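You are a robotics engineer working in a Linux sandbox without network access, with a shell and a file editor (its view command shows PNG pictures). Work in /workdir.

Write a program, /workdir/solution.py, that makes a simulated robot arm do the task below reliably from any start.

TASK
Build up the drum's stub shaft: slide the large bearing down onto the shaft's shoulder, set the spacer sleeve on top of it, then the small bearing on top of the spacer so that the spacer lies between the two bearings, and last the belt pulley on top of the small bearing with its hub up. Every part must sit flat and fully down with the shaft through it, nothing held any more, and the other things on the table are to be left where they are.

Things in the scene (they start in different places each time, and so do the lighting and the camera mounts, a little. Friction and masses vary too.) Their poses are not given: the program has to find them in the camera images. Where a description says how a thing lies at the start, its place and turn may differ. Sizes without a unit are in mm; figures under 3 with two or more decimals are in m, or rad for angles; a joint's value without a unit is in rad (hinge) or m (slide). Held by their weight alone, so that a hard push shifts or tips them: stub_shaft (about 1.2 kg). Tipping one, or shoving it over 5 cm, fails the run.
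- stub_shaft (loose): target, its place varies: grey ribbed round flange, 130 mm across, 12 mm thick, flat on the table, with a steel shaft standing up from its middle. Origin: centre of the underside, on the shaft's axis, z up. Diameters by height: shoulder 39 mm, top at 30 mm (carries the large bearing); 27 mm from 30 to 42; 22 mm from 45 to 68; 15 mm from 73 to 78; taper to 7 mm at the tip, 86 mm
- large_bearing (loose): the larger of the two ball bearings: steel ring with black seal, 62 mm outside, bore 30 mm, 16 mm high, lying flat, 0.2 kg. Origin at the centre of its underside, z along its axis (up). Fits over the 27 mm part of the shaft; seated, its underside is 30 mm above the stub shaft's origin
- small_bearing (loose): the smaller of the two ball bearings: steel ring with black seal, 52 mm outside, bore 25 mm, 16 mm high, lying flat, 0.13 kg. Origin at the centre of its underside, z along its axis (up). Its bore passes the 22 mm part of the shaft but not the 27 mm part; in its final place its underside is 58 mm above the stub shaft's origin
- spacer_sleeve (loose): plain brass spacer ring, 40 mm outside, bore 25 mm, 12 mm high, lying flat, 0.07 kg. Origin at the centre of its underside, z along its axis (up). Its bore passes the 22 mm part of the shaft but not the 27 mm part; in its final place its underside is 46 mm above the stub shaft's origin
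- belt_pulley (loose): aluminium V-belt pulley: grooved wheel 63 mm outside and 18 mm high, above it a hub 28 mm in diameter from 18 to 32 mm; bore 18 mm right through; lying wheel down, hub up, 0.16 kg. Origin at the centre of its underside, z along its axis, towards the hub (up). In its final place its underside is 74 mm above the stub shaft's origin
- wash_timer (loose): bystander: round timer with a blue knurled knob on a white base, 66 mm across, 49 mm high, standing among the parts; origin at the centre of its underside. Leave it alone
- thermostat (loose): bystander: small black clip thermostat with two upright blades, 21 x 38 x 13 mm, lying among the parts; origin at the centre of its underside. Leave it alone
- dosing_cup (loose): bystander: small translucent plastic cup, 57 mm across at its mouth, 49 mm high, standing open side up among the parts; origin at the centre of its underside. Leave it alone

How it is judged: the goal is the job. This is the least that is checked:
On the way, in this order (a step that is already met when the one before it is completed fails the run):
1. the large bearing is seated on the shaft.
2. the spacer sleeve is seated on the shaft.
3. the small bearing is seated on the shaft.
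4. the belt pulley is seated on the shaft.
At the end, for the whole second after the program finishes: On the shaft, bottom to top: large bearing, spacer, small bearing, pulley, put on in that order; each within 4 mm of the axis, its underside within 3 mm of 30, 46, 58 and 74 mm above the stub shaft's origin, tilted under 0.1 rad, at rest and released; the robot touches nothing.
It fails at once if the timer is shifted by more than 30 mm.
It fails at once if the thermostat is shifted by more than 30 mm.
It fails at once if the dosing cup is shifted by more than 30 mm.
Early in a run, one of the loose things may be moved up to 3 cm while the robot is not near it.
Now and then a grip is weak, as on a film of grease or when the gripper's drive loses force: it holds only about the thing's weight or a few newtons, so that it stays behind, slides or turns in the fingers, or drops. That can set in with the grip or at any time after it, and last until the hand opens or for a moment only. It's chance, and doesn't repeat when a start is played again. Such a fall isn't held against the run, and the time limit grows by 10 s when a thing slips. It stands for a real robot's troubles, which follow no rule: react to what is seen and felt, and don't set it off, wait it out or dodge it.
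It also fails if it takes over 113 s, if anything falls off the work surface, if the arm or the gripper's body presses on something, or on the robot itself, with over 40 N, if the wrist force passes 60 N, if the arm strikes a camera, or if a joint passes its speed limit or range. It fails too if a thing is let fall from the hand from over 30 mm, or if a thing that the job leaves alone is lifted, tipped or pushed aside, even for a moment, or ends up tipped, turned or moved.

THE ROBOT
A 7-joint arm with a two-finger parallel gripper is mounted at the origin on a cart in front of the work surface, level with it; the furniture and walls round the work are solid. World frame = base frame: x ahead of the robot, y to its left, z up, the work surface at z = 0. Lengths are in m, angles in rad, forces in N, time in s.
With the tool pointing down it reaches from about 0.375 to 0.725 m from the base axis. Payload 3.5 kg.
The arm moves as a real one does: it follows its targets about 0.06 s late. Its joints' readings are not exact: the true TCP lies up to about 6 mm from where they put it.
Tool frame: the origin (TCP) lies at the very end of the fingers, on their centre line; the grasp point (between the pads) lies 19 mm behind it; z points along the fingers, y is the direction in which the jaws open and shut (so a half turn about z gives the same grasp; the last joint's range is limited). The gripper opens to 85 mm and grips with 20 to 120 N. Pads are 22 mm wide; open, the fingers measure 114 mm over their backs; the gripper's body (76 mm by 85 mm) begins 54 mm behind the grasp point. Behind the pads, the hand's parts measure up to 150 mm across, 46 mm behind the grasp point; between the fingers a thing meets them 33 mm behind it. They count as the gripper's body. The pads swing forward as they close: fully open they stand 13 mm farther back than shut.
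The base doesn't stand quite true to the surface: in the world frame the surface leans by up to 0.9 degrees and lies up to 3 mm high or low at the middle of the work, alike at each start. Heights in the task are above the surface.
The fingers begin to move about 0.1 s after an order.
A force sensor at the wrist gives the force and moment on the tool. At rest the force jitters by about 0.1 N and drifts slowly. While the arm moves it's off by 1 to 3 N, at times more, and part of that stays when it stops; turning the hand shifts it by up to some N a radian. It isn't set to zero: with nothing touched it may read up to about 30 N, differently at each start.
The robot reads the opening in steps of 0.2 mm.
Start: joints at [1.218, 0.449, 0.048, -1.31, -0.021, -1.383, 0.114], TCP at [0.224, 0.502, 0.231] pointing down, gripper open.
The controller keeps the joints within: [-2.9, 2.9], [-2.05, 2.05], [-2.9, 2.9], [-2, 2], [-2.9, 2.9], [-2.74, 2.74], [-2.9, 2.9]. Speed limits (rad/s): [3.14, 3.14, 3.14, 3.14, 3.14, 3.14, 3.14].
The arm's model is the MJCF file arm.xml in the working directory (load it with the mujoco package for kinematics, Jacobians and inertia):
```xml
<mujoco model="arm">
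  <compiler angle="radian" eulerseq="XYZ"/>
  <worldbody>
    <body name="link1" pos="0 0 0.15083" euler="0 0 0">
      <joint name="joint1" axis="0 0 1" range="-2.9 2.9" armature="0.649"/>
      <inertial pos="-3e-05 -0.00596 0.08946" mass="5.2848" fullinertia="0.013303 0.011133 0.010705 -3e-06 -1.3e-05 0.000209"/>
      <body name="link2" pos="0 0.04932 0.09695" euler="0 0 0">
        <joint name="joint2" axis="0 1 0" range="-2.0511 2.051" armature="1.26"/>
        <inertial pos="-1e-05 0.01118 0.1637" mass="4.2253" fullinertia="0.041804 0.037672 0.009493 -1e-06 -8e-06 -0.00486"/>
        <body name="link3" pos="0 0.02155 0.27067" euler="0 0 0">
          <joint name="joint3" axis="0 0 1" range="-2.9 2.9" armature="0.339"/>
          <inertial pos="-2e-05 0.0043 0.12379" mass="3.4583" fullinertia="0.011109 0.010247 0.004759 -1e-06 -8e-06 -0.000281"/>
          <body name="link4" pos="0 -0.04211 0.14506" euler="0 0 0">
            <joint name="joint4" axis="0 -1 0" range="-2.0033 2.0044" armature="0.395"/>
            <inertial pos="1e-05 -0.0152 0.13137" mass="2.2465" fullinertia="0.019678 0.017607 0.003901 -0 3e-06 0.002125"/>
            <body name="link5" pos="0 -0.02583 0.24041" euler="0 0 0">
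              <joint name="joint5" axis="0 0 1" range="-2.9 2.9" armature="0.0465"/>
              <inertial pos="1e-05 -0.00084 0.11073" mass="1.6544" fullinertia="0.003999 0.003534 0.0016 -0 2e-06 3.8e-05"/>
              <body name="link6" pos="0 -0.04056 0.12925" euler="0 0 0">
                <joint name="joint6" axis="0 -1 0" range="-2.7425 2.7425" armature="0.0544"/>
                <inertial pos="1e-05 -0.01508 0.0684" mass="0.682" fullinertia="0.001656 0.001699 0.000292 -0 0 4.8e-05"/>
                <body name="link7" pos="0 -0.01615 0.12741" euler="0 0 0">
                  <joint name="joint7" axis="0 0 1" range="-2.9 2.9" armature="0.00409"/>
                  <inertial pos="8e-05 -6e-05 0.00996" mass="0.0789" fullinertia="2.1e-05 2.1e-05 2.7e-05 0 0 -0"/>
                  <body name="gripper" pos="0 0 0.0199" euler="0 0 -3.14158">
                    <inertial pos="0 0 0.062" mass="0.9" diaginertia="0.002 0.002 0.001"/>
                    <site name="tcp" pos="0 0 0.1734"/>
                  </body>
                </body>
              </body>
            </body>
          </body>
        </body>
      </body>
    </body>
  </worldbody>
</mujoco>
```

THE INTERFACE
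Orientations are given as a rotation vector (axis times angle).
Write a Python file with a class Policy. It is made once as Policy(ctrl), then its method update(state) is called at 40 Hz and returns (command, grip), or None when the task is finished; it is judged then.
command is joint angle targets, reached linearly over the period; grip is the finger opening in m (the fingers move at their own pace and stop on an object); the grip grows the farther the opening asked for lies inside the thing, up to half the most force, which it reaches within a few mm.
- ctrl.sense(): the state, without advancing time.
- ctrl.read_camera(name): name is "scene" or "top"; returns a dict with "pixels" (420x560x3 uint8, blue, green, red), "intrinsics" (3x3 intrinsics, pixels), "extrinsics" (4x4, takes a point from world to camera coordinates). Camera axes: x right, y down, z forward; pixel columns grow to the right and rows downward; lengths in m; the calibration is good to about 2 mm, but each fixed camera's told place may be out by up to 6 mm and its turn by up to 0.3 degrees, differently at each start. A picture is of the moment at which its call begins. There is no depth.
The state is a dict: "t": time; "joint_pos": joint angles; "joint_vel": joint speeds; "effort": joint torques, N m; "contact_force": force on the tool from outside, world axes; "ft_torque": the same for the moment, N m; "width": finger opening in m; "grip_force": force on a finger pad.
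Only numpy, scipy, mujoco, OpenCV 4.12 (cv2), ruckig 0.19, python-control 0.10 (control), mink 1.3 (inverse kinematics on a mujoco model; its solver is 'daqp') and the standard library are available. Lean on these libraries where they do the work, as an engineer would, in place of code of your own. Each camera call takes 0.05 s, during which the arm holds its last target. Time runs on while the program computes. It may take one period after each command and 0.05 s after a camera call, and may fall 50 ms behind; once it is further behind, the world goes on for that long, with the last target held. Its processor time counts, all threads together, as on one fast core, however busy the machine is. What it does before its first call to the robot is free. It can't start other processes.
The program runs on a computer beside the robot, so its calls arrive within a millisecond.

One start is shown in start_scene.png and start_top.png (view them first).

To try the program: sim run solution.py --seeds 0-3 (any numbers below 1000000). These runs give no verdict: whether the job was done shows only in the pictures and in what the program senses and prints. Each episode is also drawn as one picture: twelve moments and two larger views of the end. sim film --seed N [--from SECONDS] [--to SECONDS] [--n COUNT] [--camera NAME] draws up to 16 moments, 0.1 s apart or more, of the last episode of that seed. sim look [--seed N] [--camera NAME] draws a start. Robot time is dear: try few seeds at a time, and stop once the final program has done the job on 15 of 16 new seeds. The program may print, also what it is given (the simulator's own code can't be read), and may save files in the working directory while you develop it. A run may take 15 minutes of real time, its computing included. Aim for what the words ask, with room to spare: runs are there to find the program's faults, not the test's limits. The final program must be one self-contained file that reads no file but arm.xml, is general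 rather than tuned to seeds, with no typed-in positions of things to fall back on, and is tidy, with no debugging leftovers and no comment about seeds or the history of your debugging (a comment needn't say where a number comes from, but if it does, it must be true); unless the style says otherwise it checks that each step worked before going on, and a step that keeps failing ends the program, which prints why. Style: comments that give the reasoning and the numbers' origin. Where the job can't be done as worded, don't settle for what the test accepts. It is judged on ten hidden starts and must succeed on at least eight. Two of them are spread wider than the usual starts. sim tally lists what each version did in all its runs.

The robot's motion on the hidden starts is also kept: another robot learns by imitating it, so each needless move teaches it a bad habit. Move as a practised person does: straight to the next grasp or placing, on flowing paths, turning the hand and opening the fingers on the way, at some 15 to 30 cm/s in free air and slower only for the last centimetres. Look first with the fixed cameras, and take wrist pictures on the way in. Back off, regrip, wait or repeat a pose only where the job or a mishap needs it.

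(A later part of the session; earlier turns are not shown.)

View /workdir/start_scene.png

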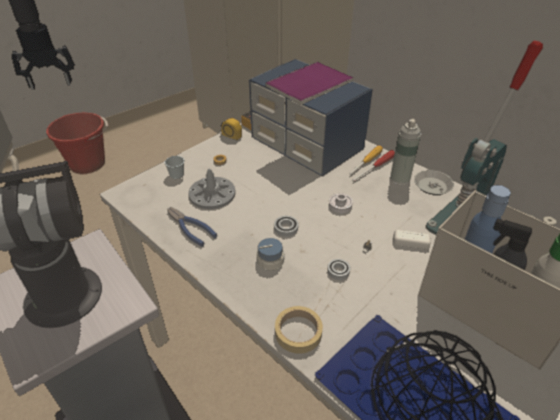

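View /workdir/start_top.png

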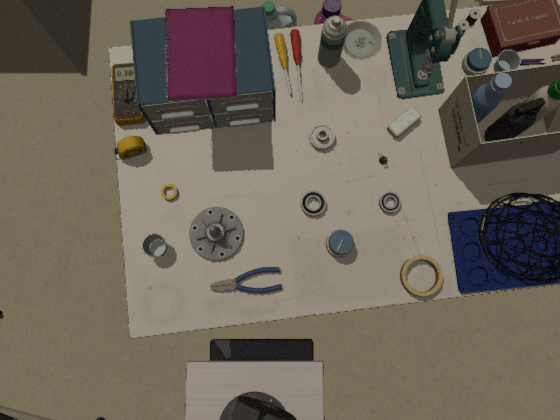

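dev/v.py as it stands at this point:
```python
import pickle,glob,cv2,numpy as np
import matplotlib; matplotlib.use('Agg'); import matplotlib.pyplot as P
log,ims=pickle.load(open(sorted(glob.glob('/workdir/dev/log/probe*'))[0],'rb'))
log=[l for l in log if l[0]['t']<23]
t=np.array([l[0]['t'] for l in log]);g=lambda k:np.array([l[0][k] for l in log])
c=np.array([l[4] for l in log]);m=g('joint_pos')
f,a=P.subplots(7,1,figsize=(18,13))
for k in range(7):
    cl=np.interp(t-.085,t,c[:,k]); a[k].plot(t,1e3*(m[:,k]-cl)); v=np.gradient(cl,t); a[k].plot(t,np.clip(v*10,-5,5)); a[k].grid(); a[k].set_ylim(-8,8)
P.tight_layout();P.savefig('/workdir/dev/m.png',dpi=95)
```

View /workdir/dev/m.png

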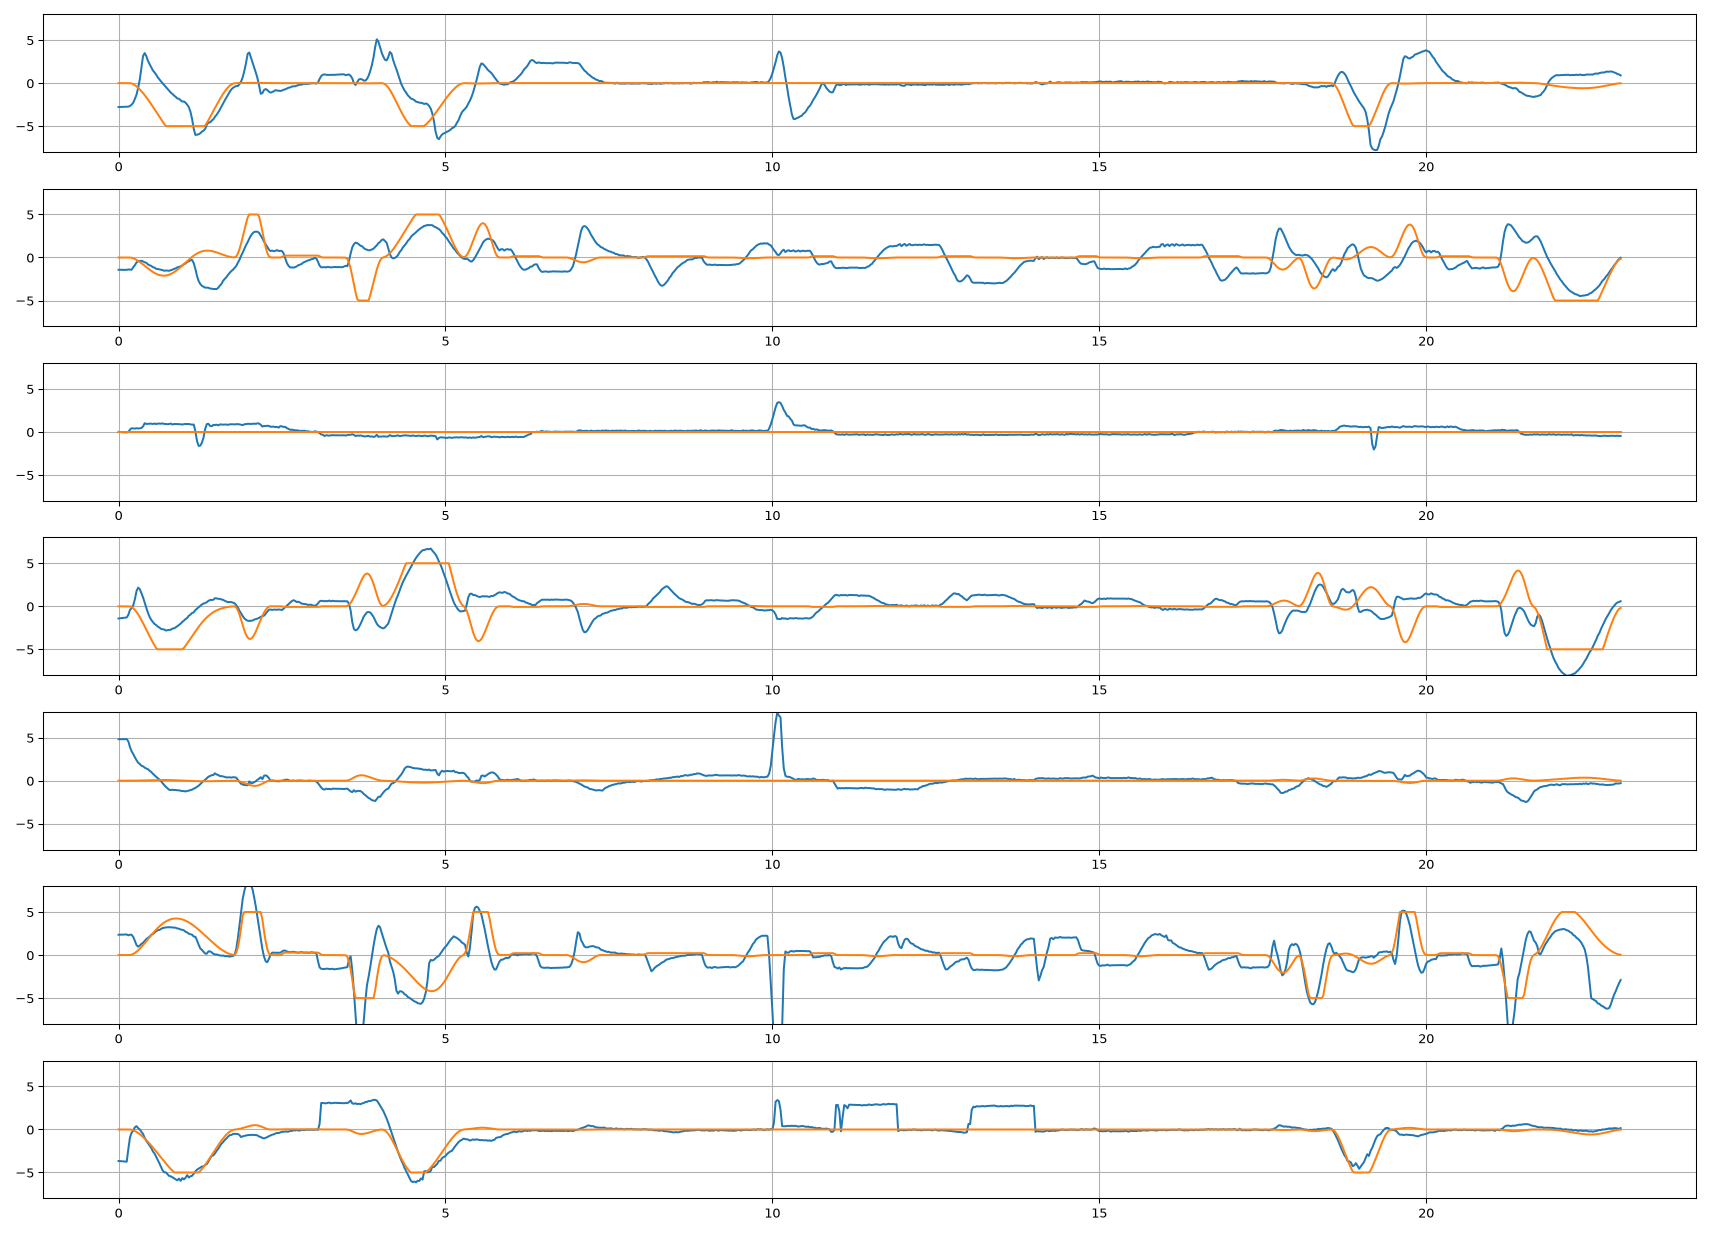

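```bash
cd /workdir; cat > dev/v.py <<'E'
import pickle,glob,cv2,numpy as np
# hand-picked top-view pixels (montage coords) to get a first look at the parts
P={0:[(351,152),(295,128),(113,200),(256,166),(180,187)],1:[(693,158),(636,191),(477,194),(635,136),(533,184)],2:[(1159,146),(1123,179),(1073,141),(908,165),(1015,156)],
4:[(257,458),(274,526),(98,493),(314,523),(213,490)],5:[(637,489),(742,479),(500,462),(554,524),(575,465)],6:[(1121,461),(1075,439),(929,487),(1174,540),(1017,472)],
8:[(264,741),(227,825),(71,878),(305,823),(105,793)],10:[(1045,773),(1060,843),(893,819),(1174,850),(988,799)],11:[(1395,821),(1584,852),(1474,779),(1548,823),(1478,842)]}
rows=[]
for s,ps in P.items():
    d=pickle.load(open('/workdir/dev/cap/s%03d.pkl'%s,'rb'));r=[]
    T,S=d['top',0],d['scene',0]
    for cam in (T,S):
      for i,(u,v) in enumerate(ps):
        u=u%420+80;v=v%320+40
        M=np.linalg.inv(T['extrinsics']);dd=M[:3,:3]@np.linalg.inv(T['intrinsics'])@[u,v,1];p=M[:3,3]+dd*(.018-M[2,3])/dd[2]
        x=np.array(cam['intrinsics'])@(np.array(cam['extrinsics'])@np.r_[p,1])[:3];x=x[:2]/x[2]
        n=64 if i==4 else 36
        r.append(cv2.resize(cv2.getRectSubPix(cam['pixels'],(n,n),tuple(np.round(x)+.5)),(180,180),interpolation=cv2.INTER_CUBIC))
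    rows.append(np.hstack(r))
cv2.imwrite('/workdir/dev/m.png',cv2.convertScaleAbs(np.vstack(rows),alpha=1.2))
E
python dev/v.py
```

View /workdir/dev/m.png

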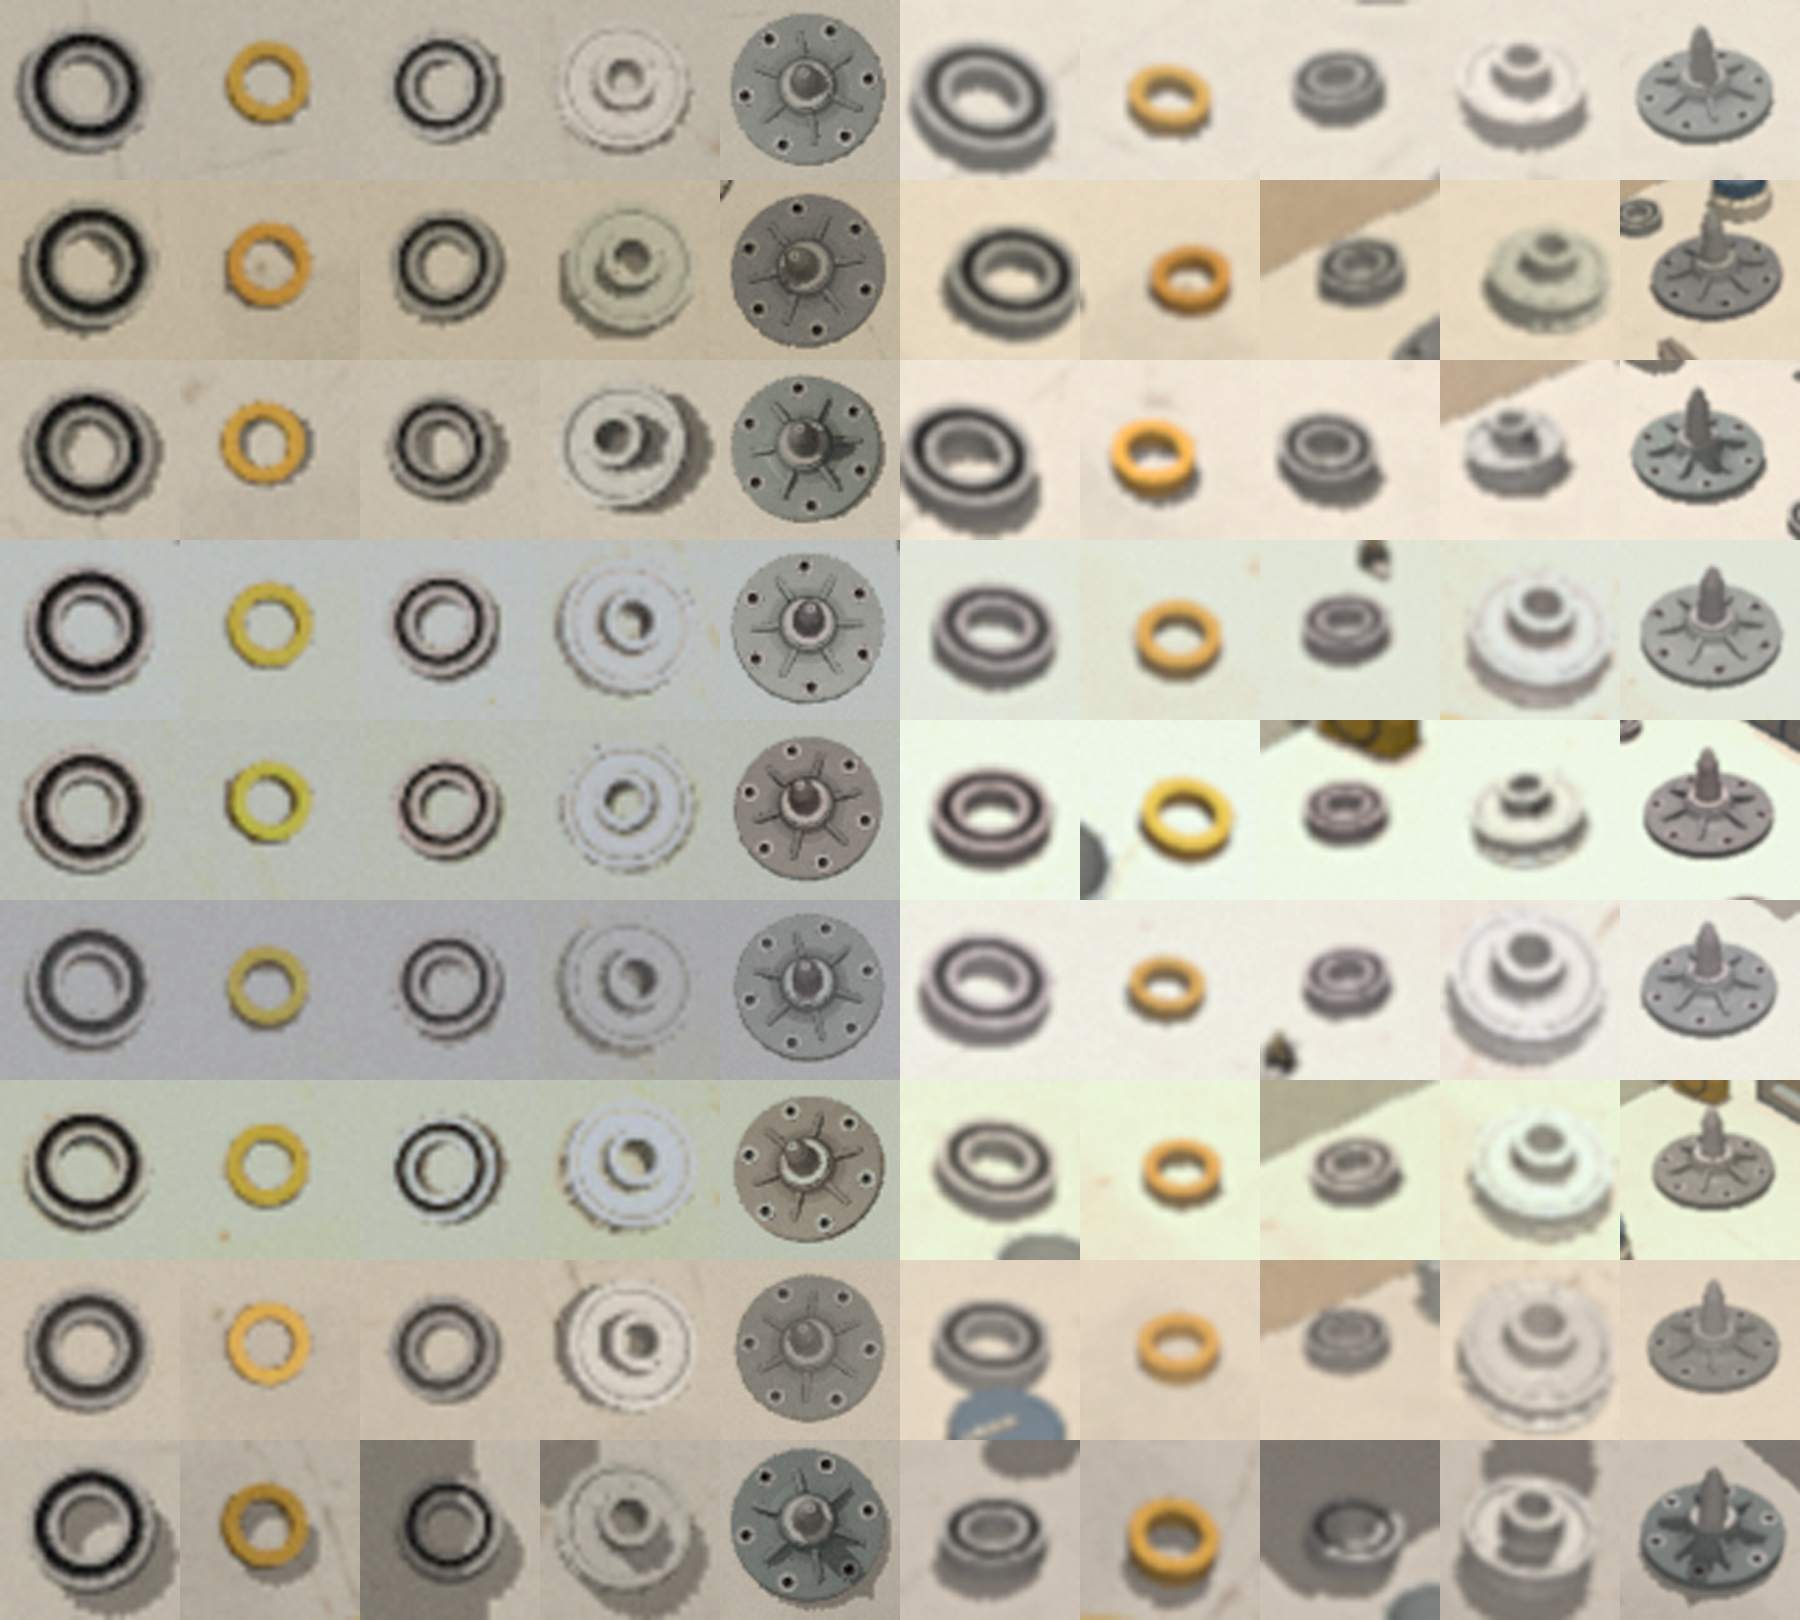

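```bash
cd /workdir; cat > dev/vis.py <<'E'
import numpy as np, cv2
from scipy.spatial.transform import Rotation as Rot
cv2.setNumThreads(1)
MM=1e-3
def bearing(R,b,s0,s1):
    return [("wall",R,0,R,16,"side"),("face",R,16,"steel"),("face",s1,16,"seal"),("face",s0,16,"steel"),("bore",b,0,16,"bore")]
SH=dict(
 large=bearing(31,15,19.5,26.5), small=bearing(26,12.5,16.5,22),
 spacer=[("wall",20,0,20,12,"bside"),("face",20,12,"brass"),("bore",12.5,0,12,"bbore")],
 pulley=[("wall",31.5,0,31.5,3,"side"),("wall",31.5,3,22,9,"groove"),("wall",22,9,31.5,15,"side"),("wall",31.5,15,31.5,18,"side"),("face",31.5,18,"alu"),("wall",14,18,14,32,"hub"),("face",14,32,"alu"),("bore",9,0,32,"bore")],
 shaft=[("wall",65,0,65,12,"side"),("face",65,12,"cast"),("wall",24,12,24,22,"hub"),("face",24,22,"cast"),("wall",19.5,22,19.5,30,"hub"),("face",19.5,30,"steel"),("wall",13.5,30,13.5,42,"pin"),("wall",13.5,42,11,45,"pin"),("wall",11,45,11,68,"pin"),("wall",11,68,7.5,73,"pin"),("wall",7.5,73,7.5,78,"pin"),("wall",7.5,78,3.5,86,"pin")])
TONE=dict(table=1,side=.55,steel=.85,seal=.25,bore=.5,brass=.25,bside=.2,bbore=.2,groove=.7,alu=1.02,hub=.6,cast=.68,pin=.5)
SS=4
BLUR={'top':.65,'scene':.9}
ANG=np.linspace(0,2*np.pi,40,endpoint=False);CIRCLE=np.c_[np.cos(ANG),np.sin(ANG),0*ANG]
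def project(P,X):
    h=X@P[:,:3].T+P[:,3];return h[...,:2]/h[...,2:]
class Template:
    def __init__(s,shape,P,at,blur,blockers=(),turn=np.eye(3)):
        ring=lambda r,z: project(P,at+(CIRCLE*r+[0,0,z])*MM@turn.T)
        s.anchor=project(P,at)
        pts=np.vstack([np.vstack([ring(k[1],k[2]),ring(k[3],k[4])]) for k in shape if k[0]=='wall'])
        s.lo=np.floor(pts.min(0)).astype(int)-4; s.size=np.ceil(pts.max(0)).astype(int)+5-s.lo
        def fill(img,px,v):
            cv2.fillConvexPoly(img,cv2.convexHull(np.int32(np.round(((px-s.lo+.5)*SS-.5)*16))),v,cv2.LINE_8,4);return img
        lab=np.zeros(s.size[::-1]*SS,np.uint8); names=['table']
        for kind,*g,name in shape:
            if name not in names: names.append(name)
            v=names.index(name)
            e=-.35 # fill draws half a subpixel too wide
            if kind=='wall': fill(lab,np.vstack([ring(g[0]+e,g[1]),ring(g[2]+e,g[3])]),v)
            elif kind=='face': fill(lab,ring(g[0]+e,g[1]),v)
            else:
                top=fill(np.zeros_like(lab),ring(g[0]+e,g[2]),1); lab[top>0]=v
                lab[fill(np.zeros_like(lab),ring(g[0]+e,g[1]),1)&top>0]=0
        s.names=names
        s.cover=np.dstack([cv2.GaussianBlur(cv2.resize(np.float32(lab==k),tuple(s.size*2),interpolation=cv2.INTER_AREA),(0,0),blur*2) for k in range(len(names))])
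        hid=np.zeros_like(lab)
        for b in blockers: fill(hid,project(P,b),1)
        small=lambda m:cv2.resize(np.float32(m),tuple(s.size),interpolation=cv2.INTER_AREA)
        disc=lambda r:cv2.getStructuringElement(cv2.MORPH_ELLIPSE,(2*r+1,)*2)
        body=np.uint8(lab>0)
        s.free=small(cv2.dilate(hid,disc(5)))<.3
        s.mask=(small(cv2.dilate(body,disc(9)))>.5)&s.free
        s.grey=cv2.resize(s.cover@np.float32([TONE[n] for n in names]),tuple(s.size),interpolation=cv2.INTER_AREA)
    def layers(s,d):
        M=np.array([[2,0,.5-2*d[0]],[0,2,.5-2*d[1]]])
        return cv2.warpAffine(s.cover,M,tuple(s.size),flags=cv2.INTER_LINEAR|cv2.WARP_INVERSE_MAP,borderMode=cv2.BORDER_REPLICATE)
def crop(img,lo,size):
    ys=np.clip(np.arange(lo[1],lo[1]+size[1]),0,img.shape[0]-1);xs=np.clip(np.arange(lo[0],lo[0]+size[0]),0,img.shape[1]-1)
    return img[np.ix_(ys,xs)]
def hp(a): return a-cv2.GaussianBlur(a,(0,0),2.5)
class Picture:
    def __init__(s,px):
        s.bgr=np.float32(px)
        s.bgr/=np.median(s.bgr[150:290:4,200:400:4].reshape(-1,3),0)
        s.grey=hp(np.log(s.bgr.mean(2)+.25))
        s.yellow=hp(np.log(s.bgr[...,0]+.1)-np.log(s.bgr[...,2]+.1))
def correlate(pic,T,reach,yellow):
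    img=crop(pic.yellow if yellow else pic.grey,T.lo-reach,T.size+2*reach)
    if yellow: t=hp(cv2.resize(T.cover[...,0],tuple(T.size),interpolation=cv2.INTER_AREA))
    else: t=hp(np.log(T.grey+.25))
    m=np.float32(T.mask); t=(t-t[T.mask].mean())*m
    c=lambda a,b:cv2.matchTemplate(a,b,cv2.TM_CCORR)
    en=c(img*img,m)-c(img,m)**2/m.sum()
    return c(img,t)/np.sqrt((en+.15*(t*t).sum())*(t*t).sum())
def refine(pic,T,shift,show=False):
    img=crop(pic.bgr,T.lo+shift,T.size); m=T.mask; y=img[m]
    vv,uu=np.nonzero(m); u=(uu-uu.mean())/uu.std(); v=(vv-vv.mean())/vv.std()
    a=np.arctan2(v,u); d=np.zeros(2); w=np.ones(len(y))
    for it in range(6):
        L=T.layers(d); cols=[]
        for k,n in enumerate(T.names):
            if n=='table': f=[1,u,v,u*v,u*u,v*v]
            elif n in('steel','seal','alu','cast','brass'): f=[1]
            else: f=[1,u,u*u]
            cols+=[(k,g+0*u) for g in f]
        Lm=L[m];idx=[k for k,_ in cols];F=np.array([g for _,g in cols]).T
        B=Lm[:,idx]*F; Bw=B*w[:,None]; H=Bw.T@B+1e-2*np.eye(len(idx))
        c=np.linalg.solve(H,Bw.T@y); r=y-B@c
        gy,gx=[(T.layers(d+e)-T.layers(d-e))[m]/.5 for e in (np.array([0,.25]),np.array([.25,0]))]
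        G=np.stack([(g[:,idx]*F)@c for g in (gx,gy)],-1)
        G-=(B@np.linalg.solve(H,Bw.T@G.reshape(len(y),-1))).reshape(G.shape)
        e=np.sqrt((r*r).mean(1)); sc=max(2*np.median(e),.02); w=1/(1+(e/sc)**2)
        A=np.einsum('n,nca,ncb->ab',w,G,G)
        d=d+np.clip(np.linalg.solve(A,np.einsum('n,nca,nc->a',w,G,r)),-.6,.6)
    cov=np.linalg.inv(A/3)*(w*e*e).sum()/w.sum()
    if show:
        mod=img*0;mod[m]=B@c;return T.anchor+shift+d,cov,img,mod,np.mean(np.log(1+(e/.04)**2))
    return T.anchor+shift+d,cov
def onplane(P,px,z):
    h=np.linalg.solve(np.c_[P[:,:2],P[:,2]*z+P[:,3]],np.r_[px,1]);return np.r_[h[:2]/h[2],z]
def camP(c): return np.array(c['intrinsics'])@np.array(c['extrinsics'])[:3]
def peak(S):
    i=np.unravel_index(S.argmax(),S.shape);return S[i],np.array(i[::-1])-(np.array(S.shape[::-1])-1)//2
E
cat > dev/det.py <<'E'
import pickle,glob,time,os
from vis import *
np.set_printoptions(precision=2,suppress=True,linewidth=170)
res={}
for f in sorted(glob.glob('cap/s*.pkl')):
    d=pickle.load(open(f,'rb'));t0=time.process_time()
    pic={n:Picture(d[n,0]['pixels']) for n in('top','scene')};P={n:camP(d[n,0]) for n in pic}
    for name,sh in SH.items():
        c=[]
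        for x in (.40,.53,.66):
            for y in np.arange(-.325,.4,.13):
                T=Template(sh,P['top'],np.array([x,y,0]),BLUR['top']);sc,sft=peak(correlate(pic['top'],T,31,name=='spacer'))
                c.append((sc,onplane(P['top'],T.anchor+sft,0)))
        c.sort(key=lambda k:-k[0]);o=[]
        for sc,p in c:
            if len(o)>=3 or any(np.linalg.norm(p-k[2])<.02 for k in o): continue
            s=[peak(correlate(pic[n],Template(sh,P[n],p,BLUR[n]),r,name=='spacer'))[0] for n,r in(('top',2),('scene',7))]
            o.append((s[0],s[1],p))
        o.sort(key=lambda k:-k[0]-k[1]);res[f,name]=o[0][2]
        print(f[4:8],name,*['| %.2f %.2f %s'%(a,b,p[:2]) for a,b,p in o])
    print(time.process_time()-t0)
pickle.dump(res,open('det.pkl','wb'))
E
cd dev; OMP_NUM_THREADS=1 python det.py
```

```text
s000 large | 0.41 0.38 [ 0.43 -0.21] | 0.31 0.43 [0.45 0.16] | 0.30 0.21 [ 0.72 -0.35]
s000 small | 0.80 0.76 [0.45 0.17] | 0.39 0.27 [ 0.63 -0.28] | 0.31 0.27 [0.73 0.24]
s000 spacer | 0.85 0.77 [ 0.63 -0.28] | 0.28 0.36 [0.64 0.3 ] | 0.28 0.20 [0.33 0.02]
s000 pulley | 0.69 0.85 [ 0.53 -0.18] | 0.34 0.25 [ 0.48 -0.05] | 0.35 0.17 [0.42 0.02]
s000 shaft | 0.40 0.77 [0.48 0.  ] | 0.20 0.15 [ 0.52 -0.18] | 0.20 0.14 [ 0.51 -0.3 ]
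0.21303584200000003
s001 large | 0.88 0.87 [ 0.51 -0.24] | 0.38 0.27 [ 0.69 -0.18] | 0.34 0.26 [0.46 0.15]
s001 small | 0.84 0.81 [0.44 0.28] | 0.42 0.29 [ 0.44 -0.1 ] | 0.33 0.31 [ 0.71 -0.34]
s001 spacer | 0.84 0.78 [ 0.44 -0.1 ] | 0.28 0.55 [0.66 0.33] | 0.19 0.48 [0.54 0.27]
s001 pulley | 0.74 0.80 [ 0.57 -0.1 ] | 0.34 0.83 [ 0.59 -0.11] | 0.35 0.52 [0.55 0.25]
s001 shaft | 0.45 0.72 [0.46 0.15] | 0.23 0.13 [ 0.46 -0.34] | 0.21 0.14 [ 0.56 -0.1 ]
0.214246881
s002 large | 0.81 0.79 [ 0.56 -0.35] | 0.36 0.25 [ 0.72 -0.35] | 0.33 0.22 [ 0.68 -0.18]
s002 small | 0.73 0.70 [ 0.58 -0.14] | 0.36 0.35 [0.68 0.31] | 0.41 0.30 [ 0.48 -0.26]
s002 spacer | 0.89 0.82 [ 0.48 -0.26] | 0.27 0.51 [0.67 0.33] | 0.28 0.27 [ 0.36 -0.05]
s002 pulley | 0.68 0.80 [0.53 0.27] | 0.39 0.34 [ 0.37 -0.14] | 0.36 0.38 [0.62 0.2 ]
s002 shaft | 0.36 0.72 [0.54 0.  ] | 0.22 0.19 [0.53 0.25] | 0.22 0.09 [ 0.38 -0.15]
0.1990962959999999
s003 large | 0.88 0.86 [ 0.44 -0.25] | 0.39 0.22 [ 0.7 -0.2] | 0.34 0.22 [ 0.55 -0.06]
s003 small | 0.83 0.82 [ 0.48 -0.36] | 0.41 0.25 [ 0.6  -0.19] | 0.33 0.26 [ 0.71 -0.36]
s003 spacer | 0.85 0.77 [ 0.6  -0.19] | 0.29 0.47 [0.64 0.3 ] | 0.27 0.33 [ 0.34 -0.02]
s003 pulley | 0.71 0.82 [ 0.34 -0.27] | 0.36 0.55 [0.56 0.2 ] | 0.33 0.31 [ 0.35 -0.05]
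s003 shaft | 0.54 0.75 [ 0.54 -0.06] | 0.18 0.17 [0.71 0.32] | 0.18 0.14 [0.37 0.17]
0.20071638699999994
s004 large | 0.89 0.80 [ 0.6  -0.21] | 0.47 0.29 [ 0.55 -0.36] | 0.36 0.25 [ 0.67 -0.27]
s004 small | 0.84 0.82 [0.53 0.18] | 0.34 0.32 [ 0.43 -0.24] | 0.37 0.26 [ 0.7  -0.35]
s004 spacer | 0.84 0.75 [ 0.43 -0.24] | 0.38 0.37 [0.74 0.34] | 0.24 0.26 [ 0.36 -0.02]
s004 pulley | 0.87 0.88 [ 0.44 -0.33] | 0.40 0.50 [ 0.69 -0.28] | 0.40 0.45 [0.58 0.23]
s004 shaft | 0.43 0.72 [ 0.52 -0.1 ] | 0.18 0.20 [0.58 0.24] | 0.17 0.16 [0.6  0.29]
0.20666030999999996
s005 large | 0.84 0.88 [ 0.51 -0.1 ] | 0.42 0.33 [ 0.44 -0.37] | 0.37 0.30 [0.58 0.05]
s005 small | 0.82 0.78 [0.6  0.24] | 0.36 0.31 [ 0.53 -0.36] | 0.39 0.25 [ 0.71 -0.35]
s005 spacer | 0.82 0.78 [ 0.53 -0.36] | 0.28 0.44 [0.68 0.3 ] | 0.25 0.25 [ 0.35 -0.06]
s005 pulley | 0.73 0.85 [0.44 0.1 ] | 0.39 0.52 [ 0.67 -0.2 ] | 0.30 0.31 [ 0.44 -0.27]
s005 shaft | 0.51 0.77 [0.58 0.05] | 0.19 0.16 [0.43 0.1 ] | 0.17 0.17 [0.71 0.32]
0.196719686
s006 large | 0.83 0.88 [ 0.58 -0.27] | 0.47 0.29 [ 0.42 -0.18] | 0.30 0.24 [ 0.55 -0.01]
s006 small | 0.80 0.79 [0.5  0.21] | 0.37 0.27 [ 0.71 -0.35] | 0.38 0.24 [ 0.63 -0.15]
s006 spacer | 0.80 0.76 [ 0.63 -0.15] | 0.26 0.50 [0.67 0.33] | 0.18 0.08 [ 0.65 -0.39]
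s006 pulley | 0.82 0.86 [ 0.38 -0.4 ] | 0.35 0.37 [ 0.64 -0.37] | 0.37 0.33 [0.43 0.16]
s006 shaft | 0.45 0.75 [ 0.54 -0.01] | 0.20 0.15 [ 0.38 -0.39] | 0.20 0.15 [0.44 0.17]
0.198568917
s007 large | 0.90 0.88 [ 0.51 -0.31] | 0.42 0.26 [ 0.58 -0.18] | 0.35 0.20 [ 0.72 -0.35]
s007 small | 0.39 0.30 [ 0.71 -0.35] | 0.36 0.28 [ 0.44 -0.18] | 0.32 0.28 [ 0.59 -0.19]
s007 spacer | 0.84 0.76 [ 0.44 -0.18] | 0.28 0.51 [0.66 0.33] | 0.29 0.27 [ 0.38 -0.04]
s007 pulley | 0.79 0.87 [0.47 0.26] | 0.39 0.53 [ 0.69 -0.22] | 0.41 0.40 [0.59 0.22]
s007 shaft | 0.47 0.76 [ 0.6  -0.02] | 0.20 0.19 [0.47 0.25] | 0.21 0.12 [0.6  0.22]
0.209713429
s008 large | 0.78 0.78 [ 0.68 -0.25] | 0.47 0.28 [ 0.61 -0.34] | 0.34 0.28 [0.59 0.16]
s008 small | 0.75 0.74 [0.38 0.26] | 0.41 0.27 [ 0.47 -0.13] | 0.37 0.28 [ 0.71 -0.35]
s008 spacer | 0.88 0.74 [ 0.47 -0.13] | 0.29 0.39 [0.64 0.3 ] | 0.23 0.14 [0.4  0.09]
s008 pulley | 0.81 0.85 [ 0.46 -0.32] | 0.30 0.33 [ 0.35 -0.07] | 0.35 0.20 [ 0.62 -0.35]
s008 shaft | 0.50 0.77 [0.58 0.16] | 0.20 0.19 [ 0.45 -0.31] | 0.18 0.18 [0.71 0.32]
0.1996376769999999
s009 large | 0.82 0.81 [ 0.47 -0.14] | 0.44 0.23 [ 0.66 -0.16] | 0.36 0.24 [ 0.72 -0.35]
s009 small | 0.81 0.73 [0.49 0.28] | 0.38 0.32 [ 0.72 -0.35] | 0.38 0.22 [0.46 0.17]
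s009 spacer | 0.84 0.79 [0.46 0.17] | 0.28 0.53 [0.67 0.33] | 0.27 0.32 [ 0.39 -0.04]
s009 pulley | 0.83 0.82 [ 0.5 -0.3] | 0.40 0.27 [ 0.54 -0.23] | 0.40 0.25 [ 0.64 -0.35]
s009 shaft | 0.48 0.69 [ 0.61 -0.01] | 0.20 0.17 [ 0.49 -0.29] | 0.19 0.13 [ 0.54 -0.23]
0.19593284599999983
s010 large | 0.86 0.85 [ 0.6 -0.1] | 0.42 0.41 [0.57 0.28] | 0.31 0.26 [0.54 0.05]
s010 small | 0.84 0.84 [0.49 0.28] | 0.30 0.36 [ 0.6 -0.1] | 0.34 0.28 [ 0.71 -0.35]
s010 spacer | 0.82 0.80 [ 0.43 -0.13] | 0.27 0.56 [0.66 0.33] | 0.19 0.12 [ 0.53 -0.17]
s010 pulley | 0.76 0.69 [ 0.4 -0.4] | 0.43 0.33 [ 0.62 -0.33] | 0.33 0.25 [ 0.34 -0.08]
s010 shaft | 0.55 0.81 [0.54 0.05] | 0.19 0.15 [ 0.63 -0.34] | 0.20 0.11 [ 0.4 -0.4]
0.1971384559999998
s011 large | 0.84 0.70 [0.49 0.1 ] | 0.42 0.28 [ 0.58 -0.2 ] | 0.32 0.21 [ 0.45 -0.1 ]
s011 small | 0.78 0.47 [ 0.6  -0.09] | 0.37 0.35 [ 0.42 -0.35] | 0.40 0.29 [ 0.58 -0.2 ]
s011 spacer | 0.84 0.83 [ 0.42 -0.35] | 0.32 0.53 [0.65 0.32] | 0.28 0.24 [0.34 0.03]
s011 pulley | 0.61 0.58 [ 0.49 -0.27] | 0.36 0.43 [0.6 0.2] | 0.30 0.25 [ 0.4  -0.14]
s011 shaft | 0.32 0.58 [ 0.45 -0.1 ] | 0.21 0.14 [ 0.58 -0.35] | 0.18 0.16 [0.7  0.32]
0.199534447
```

```bash
cd /workdir/dev; sed -i 's/np.arange(-.325,.4,.13)/np.arange(-.455,.5,.13)/; s/(.40,.53,.66)/(.31,.44,.57,.70)/' det.py; OMP_NUM_THREADS=1 python det.py | awk 'NF>3{print $1,$2,$4,$5,$6,$7,$8,$9,$10,$11,$12,$13}' | grep -E 's000|s007|s011'
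cat > ref.py <<'E'
import pickle,glob,time,sys
from vis import *
import vis
from scipy.optimize import least_squares,minimize
np.set_printoptions(precision=2,suppress=True,linewidth=170)
res=pickle.load(open('det.pkl','rb'));fs=sorted(glob.glob('cap/s*.pkl'))
D={f:pickle.load(open(f,'rb')) for f in fs};PIC={(f,n):Picture(D[f][n,0]['pixels']) for f in fs for n in('top','scene')}
def fit(f,n,name,sh,blur=None):
    T=Template(sh,camP(D[f][n,0]),res[f,name],blur or BLUR[n]);sc,sft=peak(correlate(PIC[f,n],T,7,name=='spacer'))
    return refine(PIC[f,n],T,sft,True)
if __name__=='__main__':
  rows=[];R=[];
  for f in fs:
    t0=time.process_time()
    o={(n,name):fit(f,n,name,SH[name]) for n in('top','scene') for name in SH}
    dt=time.process_time()-t0
    if f[5:8] in('000','002','004','011'):
        for k in(2,3): rows.append(np.hstack([cv2.resize(v[k],(180,180),interpolation=cv2.INTER_CUBIC) for v in o.values()]))
    def r(x):
        out=[x[:12]]
        for i,n in enumerate(('top','scene')):
            E=np.array(D[f][n,0]['extrinsics']);dE=np.eye(4);dE[:3,:3]=Rot.from_rotvec(x[6*i:6*i+3]*.0025).as_matrix();dE[:3,3]=x[6*i+3:6*i+6]*.003
            P=np.array(D[f][n,0]['intrinsics'])@(dE@E)[:3]
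            for j,name in enumerate(SH):
                xy=x[12+2*j:14+2*j]
                out.append((project(P,np.r_[xy,.0115*xy[0]+.0064*xy[1]-.005])-o[n,name][0])/.15)
        return np.concatenate(out)
    s=least_squares(r,np.r_[np.zeros(12),np.ravel([res[f,k][:2] for k in SH])])
    R.append(s.fun[12:]*.15)
    print(f[5:8],'%.3f'%dt,'prior',np.linalg.norm(s.x[:12]).round(1),'scene-top mm',np.array([(onplane(camP(D[f]['scene',0]),o['scene',k][0],0)-onplane(camP(D[f]['top',0]),o['top',k][0],0))[:2]*1e3 for k in SH]).ravel().round(1))
  R=np.array(R);print(R.mean(0));print(R.std(0));print([np.sqrt(np.diag(v[1])) for v in o.values()])
  cv2.imwrite('m.png',np.clip(np.vstack(rows)*200,0,255))
E
OMP_NUM_THREADS=1 python ref.py
```

View /workdir/dev/m.png

```text
s000 large 0.87 0.86 [ 0.57 -0.41] | 0.41 0.38 [ 0.43
s000 small 0.70 0.78 [0.45 0.16] | 0.39 0.26 [ 0.63 -0.28]
s000 spacer 0.85 0.77 [ 0.63 -0.28] | 0.36 0.29 [0.76 0.34]
s000 pulley 0.68 0.86 [ 0.53 -0.18] | 0.36 0.17 [0.42 0.02]
s000 shaft 0.39 0.78 [0.48 0. ] | 0.22 0.15 [ 0.51
s007 large 0.90 0.89 [ 0.51 -0.31] | 0.44 0.25 [ 0.58
s007 small 0.76 0.83 [ 0.56 -0.41] | 0.37 0.30 [ 0.72
s007 spacer 0.82 0.74 [ 0.44 -0.18] | 0.35 0.29 [0.75 0.34]
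s007 pulley 0.85 0.86 [0.47 0.26] | 0.40 0.54 [ 0.69 -0.22]
s007 shaft 0.48 0.76 [ 0.6 -0.02] | 0.20 0.18 [0.46 0.26]
s011 large 0.89 0.71 [0.49 0.1 ] | 0.42 0.29 [ 0.58
s011 small 0.77 0.50 [ 0.6 -0.09] | 0.38 0.36 [ 0.42
s011 spacer 0.85 0.82 [ 0.43 -0.35] | 0.31 0.55 [0.65 0.32]
s011 pulley 0.59 0.57 [ 0.49 -0.26] | 0.35 0.42 [0.6 0.2]
s011 shaft 0.35 0.54 [ 0.45 -0.1 ] | 0.20 0.14 [0.69
000 0.056 prior 1.9 scene-top mm [-2.9  1.1 -0.4  9.1 -1.3  2.9 -1.   3.  -0.7  6.6]
001 0.053 prior 2.0 scene-top mm [ 7.5 -6.4  8.4  0.3  7.7 -5.3  8.4 -4.1  8.4 -2.1]
002 0.054 prior 1.5 scene-top mm [-7.9  5.3 -6.7  6.7 -7.2  5.1 -5.3  8.5 -6.6  8.3]
003 0.056 prior 1.6 scene-top mm [-1.1  5.1 -1.2  5.9 -0.1  7.1 -0.4  4.2 -0.5  6.4]
004 0.053 prior 2.5 scene-top mm [ 4.3  2.5  1.6  6.7  2.9  0.   3.7 -1.5  3.5  3.3]
005 0.051 prior 2.0 scene-top mm [2.7 2.3 2.  6.7 4.2 0.5 1.6 3.8 2.7 4.8]
006 0.052 prior 1.3 scene-top mm [ 3.4  8.5  4.5 13.   4.8 10.3  1.6  5.8  4.4 11. ]
007 0.052 prior 1.8 scene-top mm [-5.8  0.2 -6.6  0.1 -4.4  0.8 -0.5  4.7 -2.6  2.4]
008 0.052 prior 1.6 scene-top mm [8.9 4.8 7.  3.4 7.6 3.3 7.6 1.9 8.5 6.5]
009 0.053 prior 2.6 scene-top mm [-6.9  6.4 -5.7 14.9 -5.6 12.5 -7.4  4.1 -5.1  9.9]
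010 0.053 prior 1.9 scene-top mm [ 8.4  8.1  9.2 15.1  6.4  6.2  4.8  1.   8.7 10.4]
011 0.053 prior 1.2 scene-top mm [ 1.  -0.2  0.4  1.   1.2 -1.4  0.4 -2.5  1.1 -1.1]
[ 0.01  0.03 -0.02  0.04 -0.02 -0.04  0.05 -0.03 -0.02  0.    0.01 -0.04  0.05 -0.01 -0.02  0.06 -0.05 -0.03  0.01  0.02]
[0.02 0.03 0.04 0.04 0.04 0.04 0.08 0.05 0.04 0.03 0.03 0.03 0.05 0.04 0.04 0.05 0.06 0.09 0.05 0.06]
[array([0.01, 0.01]), array([0.04, 0.03]), array([0.05, 0.04]), array([0.05, 0.03]), array([0.03, 0.02]), array([0.02, 0.02]), array([0.08, 0.09]), array([0.03, 0.03]), array([0.04, 0.04]), array([0.03, 0.03])]
[ WARN:0@1.333] global loadsave.cpp:1063 imwrite_ Unsupported depth image for selected encoder is fallbacked to CV_8U.
```

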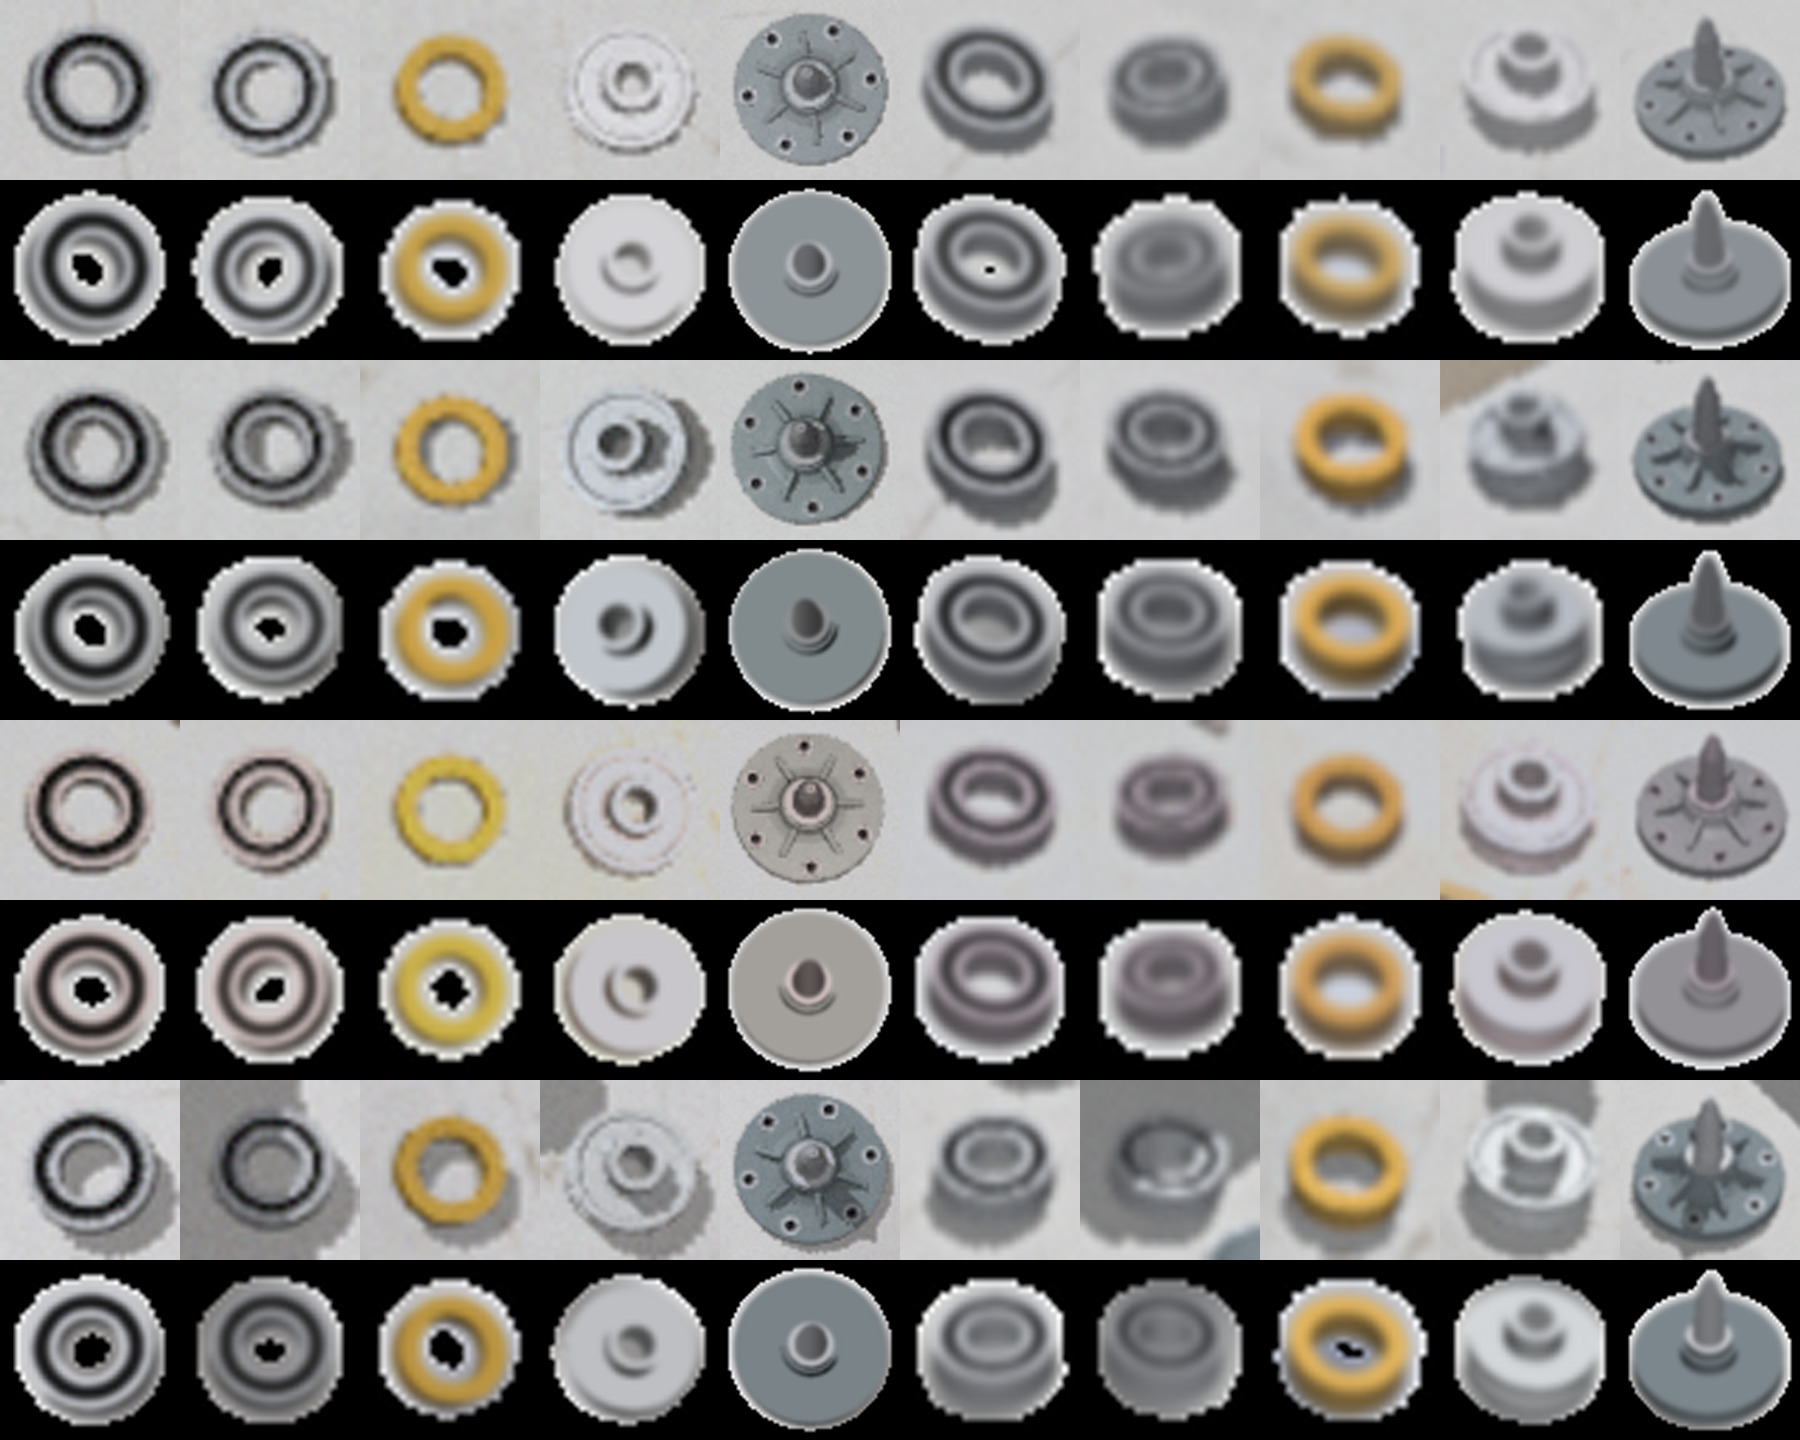

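```bash
cd /workdir/dev; cat > tune.py <<'E'
from ref import *
c=lambda n,name,sh,b=None:np.mean([fit(f,n,name,sh,b)[4] for f in fs])
for n in('top','scene'):
    print(n,[(b,round(c(n,'large',SH['large'],b),3),round(c(n,'spacer',SH['spacer'],b),3)) for b in(.2,.35,.5,.6,.7,.8,.9)])
B={'top':.45,'scene':.7}
for name,R,b,a0,a1 in(('large',31,15,(18.5,19,19.5,20,20.5),(25.5,26,26.5,27,27.5)),('small',26,12.5,(15.5,16,16.5,17,17.5),(21,21.5,22,22.5,23))):
    print(name);print(np.array([[100*sum(c(n,name,bearing(R,b,s0,s1),B[n]) for n in B) for s1 in a1] for s0 in a0]))
E
OMP_NUM_THREADS=1 python tune.py
```

```text
top [(0.2, np.float64(0.844), np.float64(0.638)), (0.35, np.float64(0.701), np.float64(0.522)), (0.5, np.float64(0.686), np.float64(0.512)), (0.6, np.float64(0.727), np.float64(0.55)), (0.7, np.float64(0.795), np.float64(0.612)), (0.8, np.float64(0.879), np.float64(0.682)), (0.9, np.float64(0.969), np.float64(0.748))]
scene [(0.2, np.float64(0.75), np.float64(0.854)), (0.35, np.float64(0.6), np.float64(0.635)), (0.5, np.float64(0.497), np.float64(0.496)), (0.6, np.float64(0.451), np.float64(0.428)), (0.7, np.float64(0.428), np.float64(0.384)), (0.8, np.float64(0.432), np.float64(0.364)), (0.9, np.float64(0.463), np.float64(0.368))]
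large
[[184.6  161.5  147.89 147.92 159.44]
 [166.1  141.59 127.67 130.77 148.62]
 [145.62 120.81 110.88 122.44 148.06]
 [128.85 108.69 109.45 131.19 161.17]
 [125.9  115.28 125.59 151.63 181.37]]
small
[[169.03 156.49 151.33 150.88 154.58]
 [155.77 143.52 138.41 140.39 149.55]
 [142.27 129.27 126.91 135.32 150.57]
 [127.02 117.13 122.3  138.28 157.53]
 [117.07 116.18 130.07 150.84 170.69]]
```

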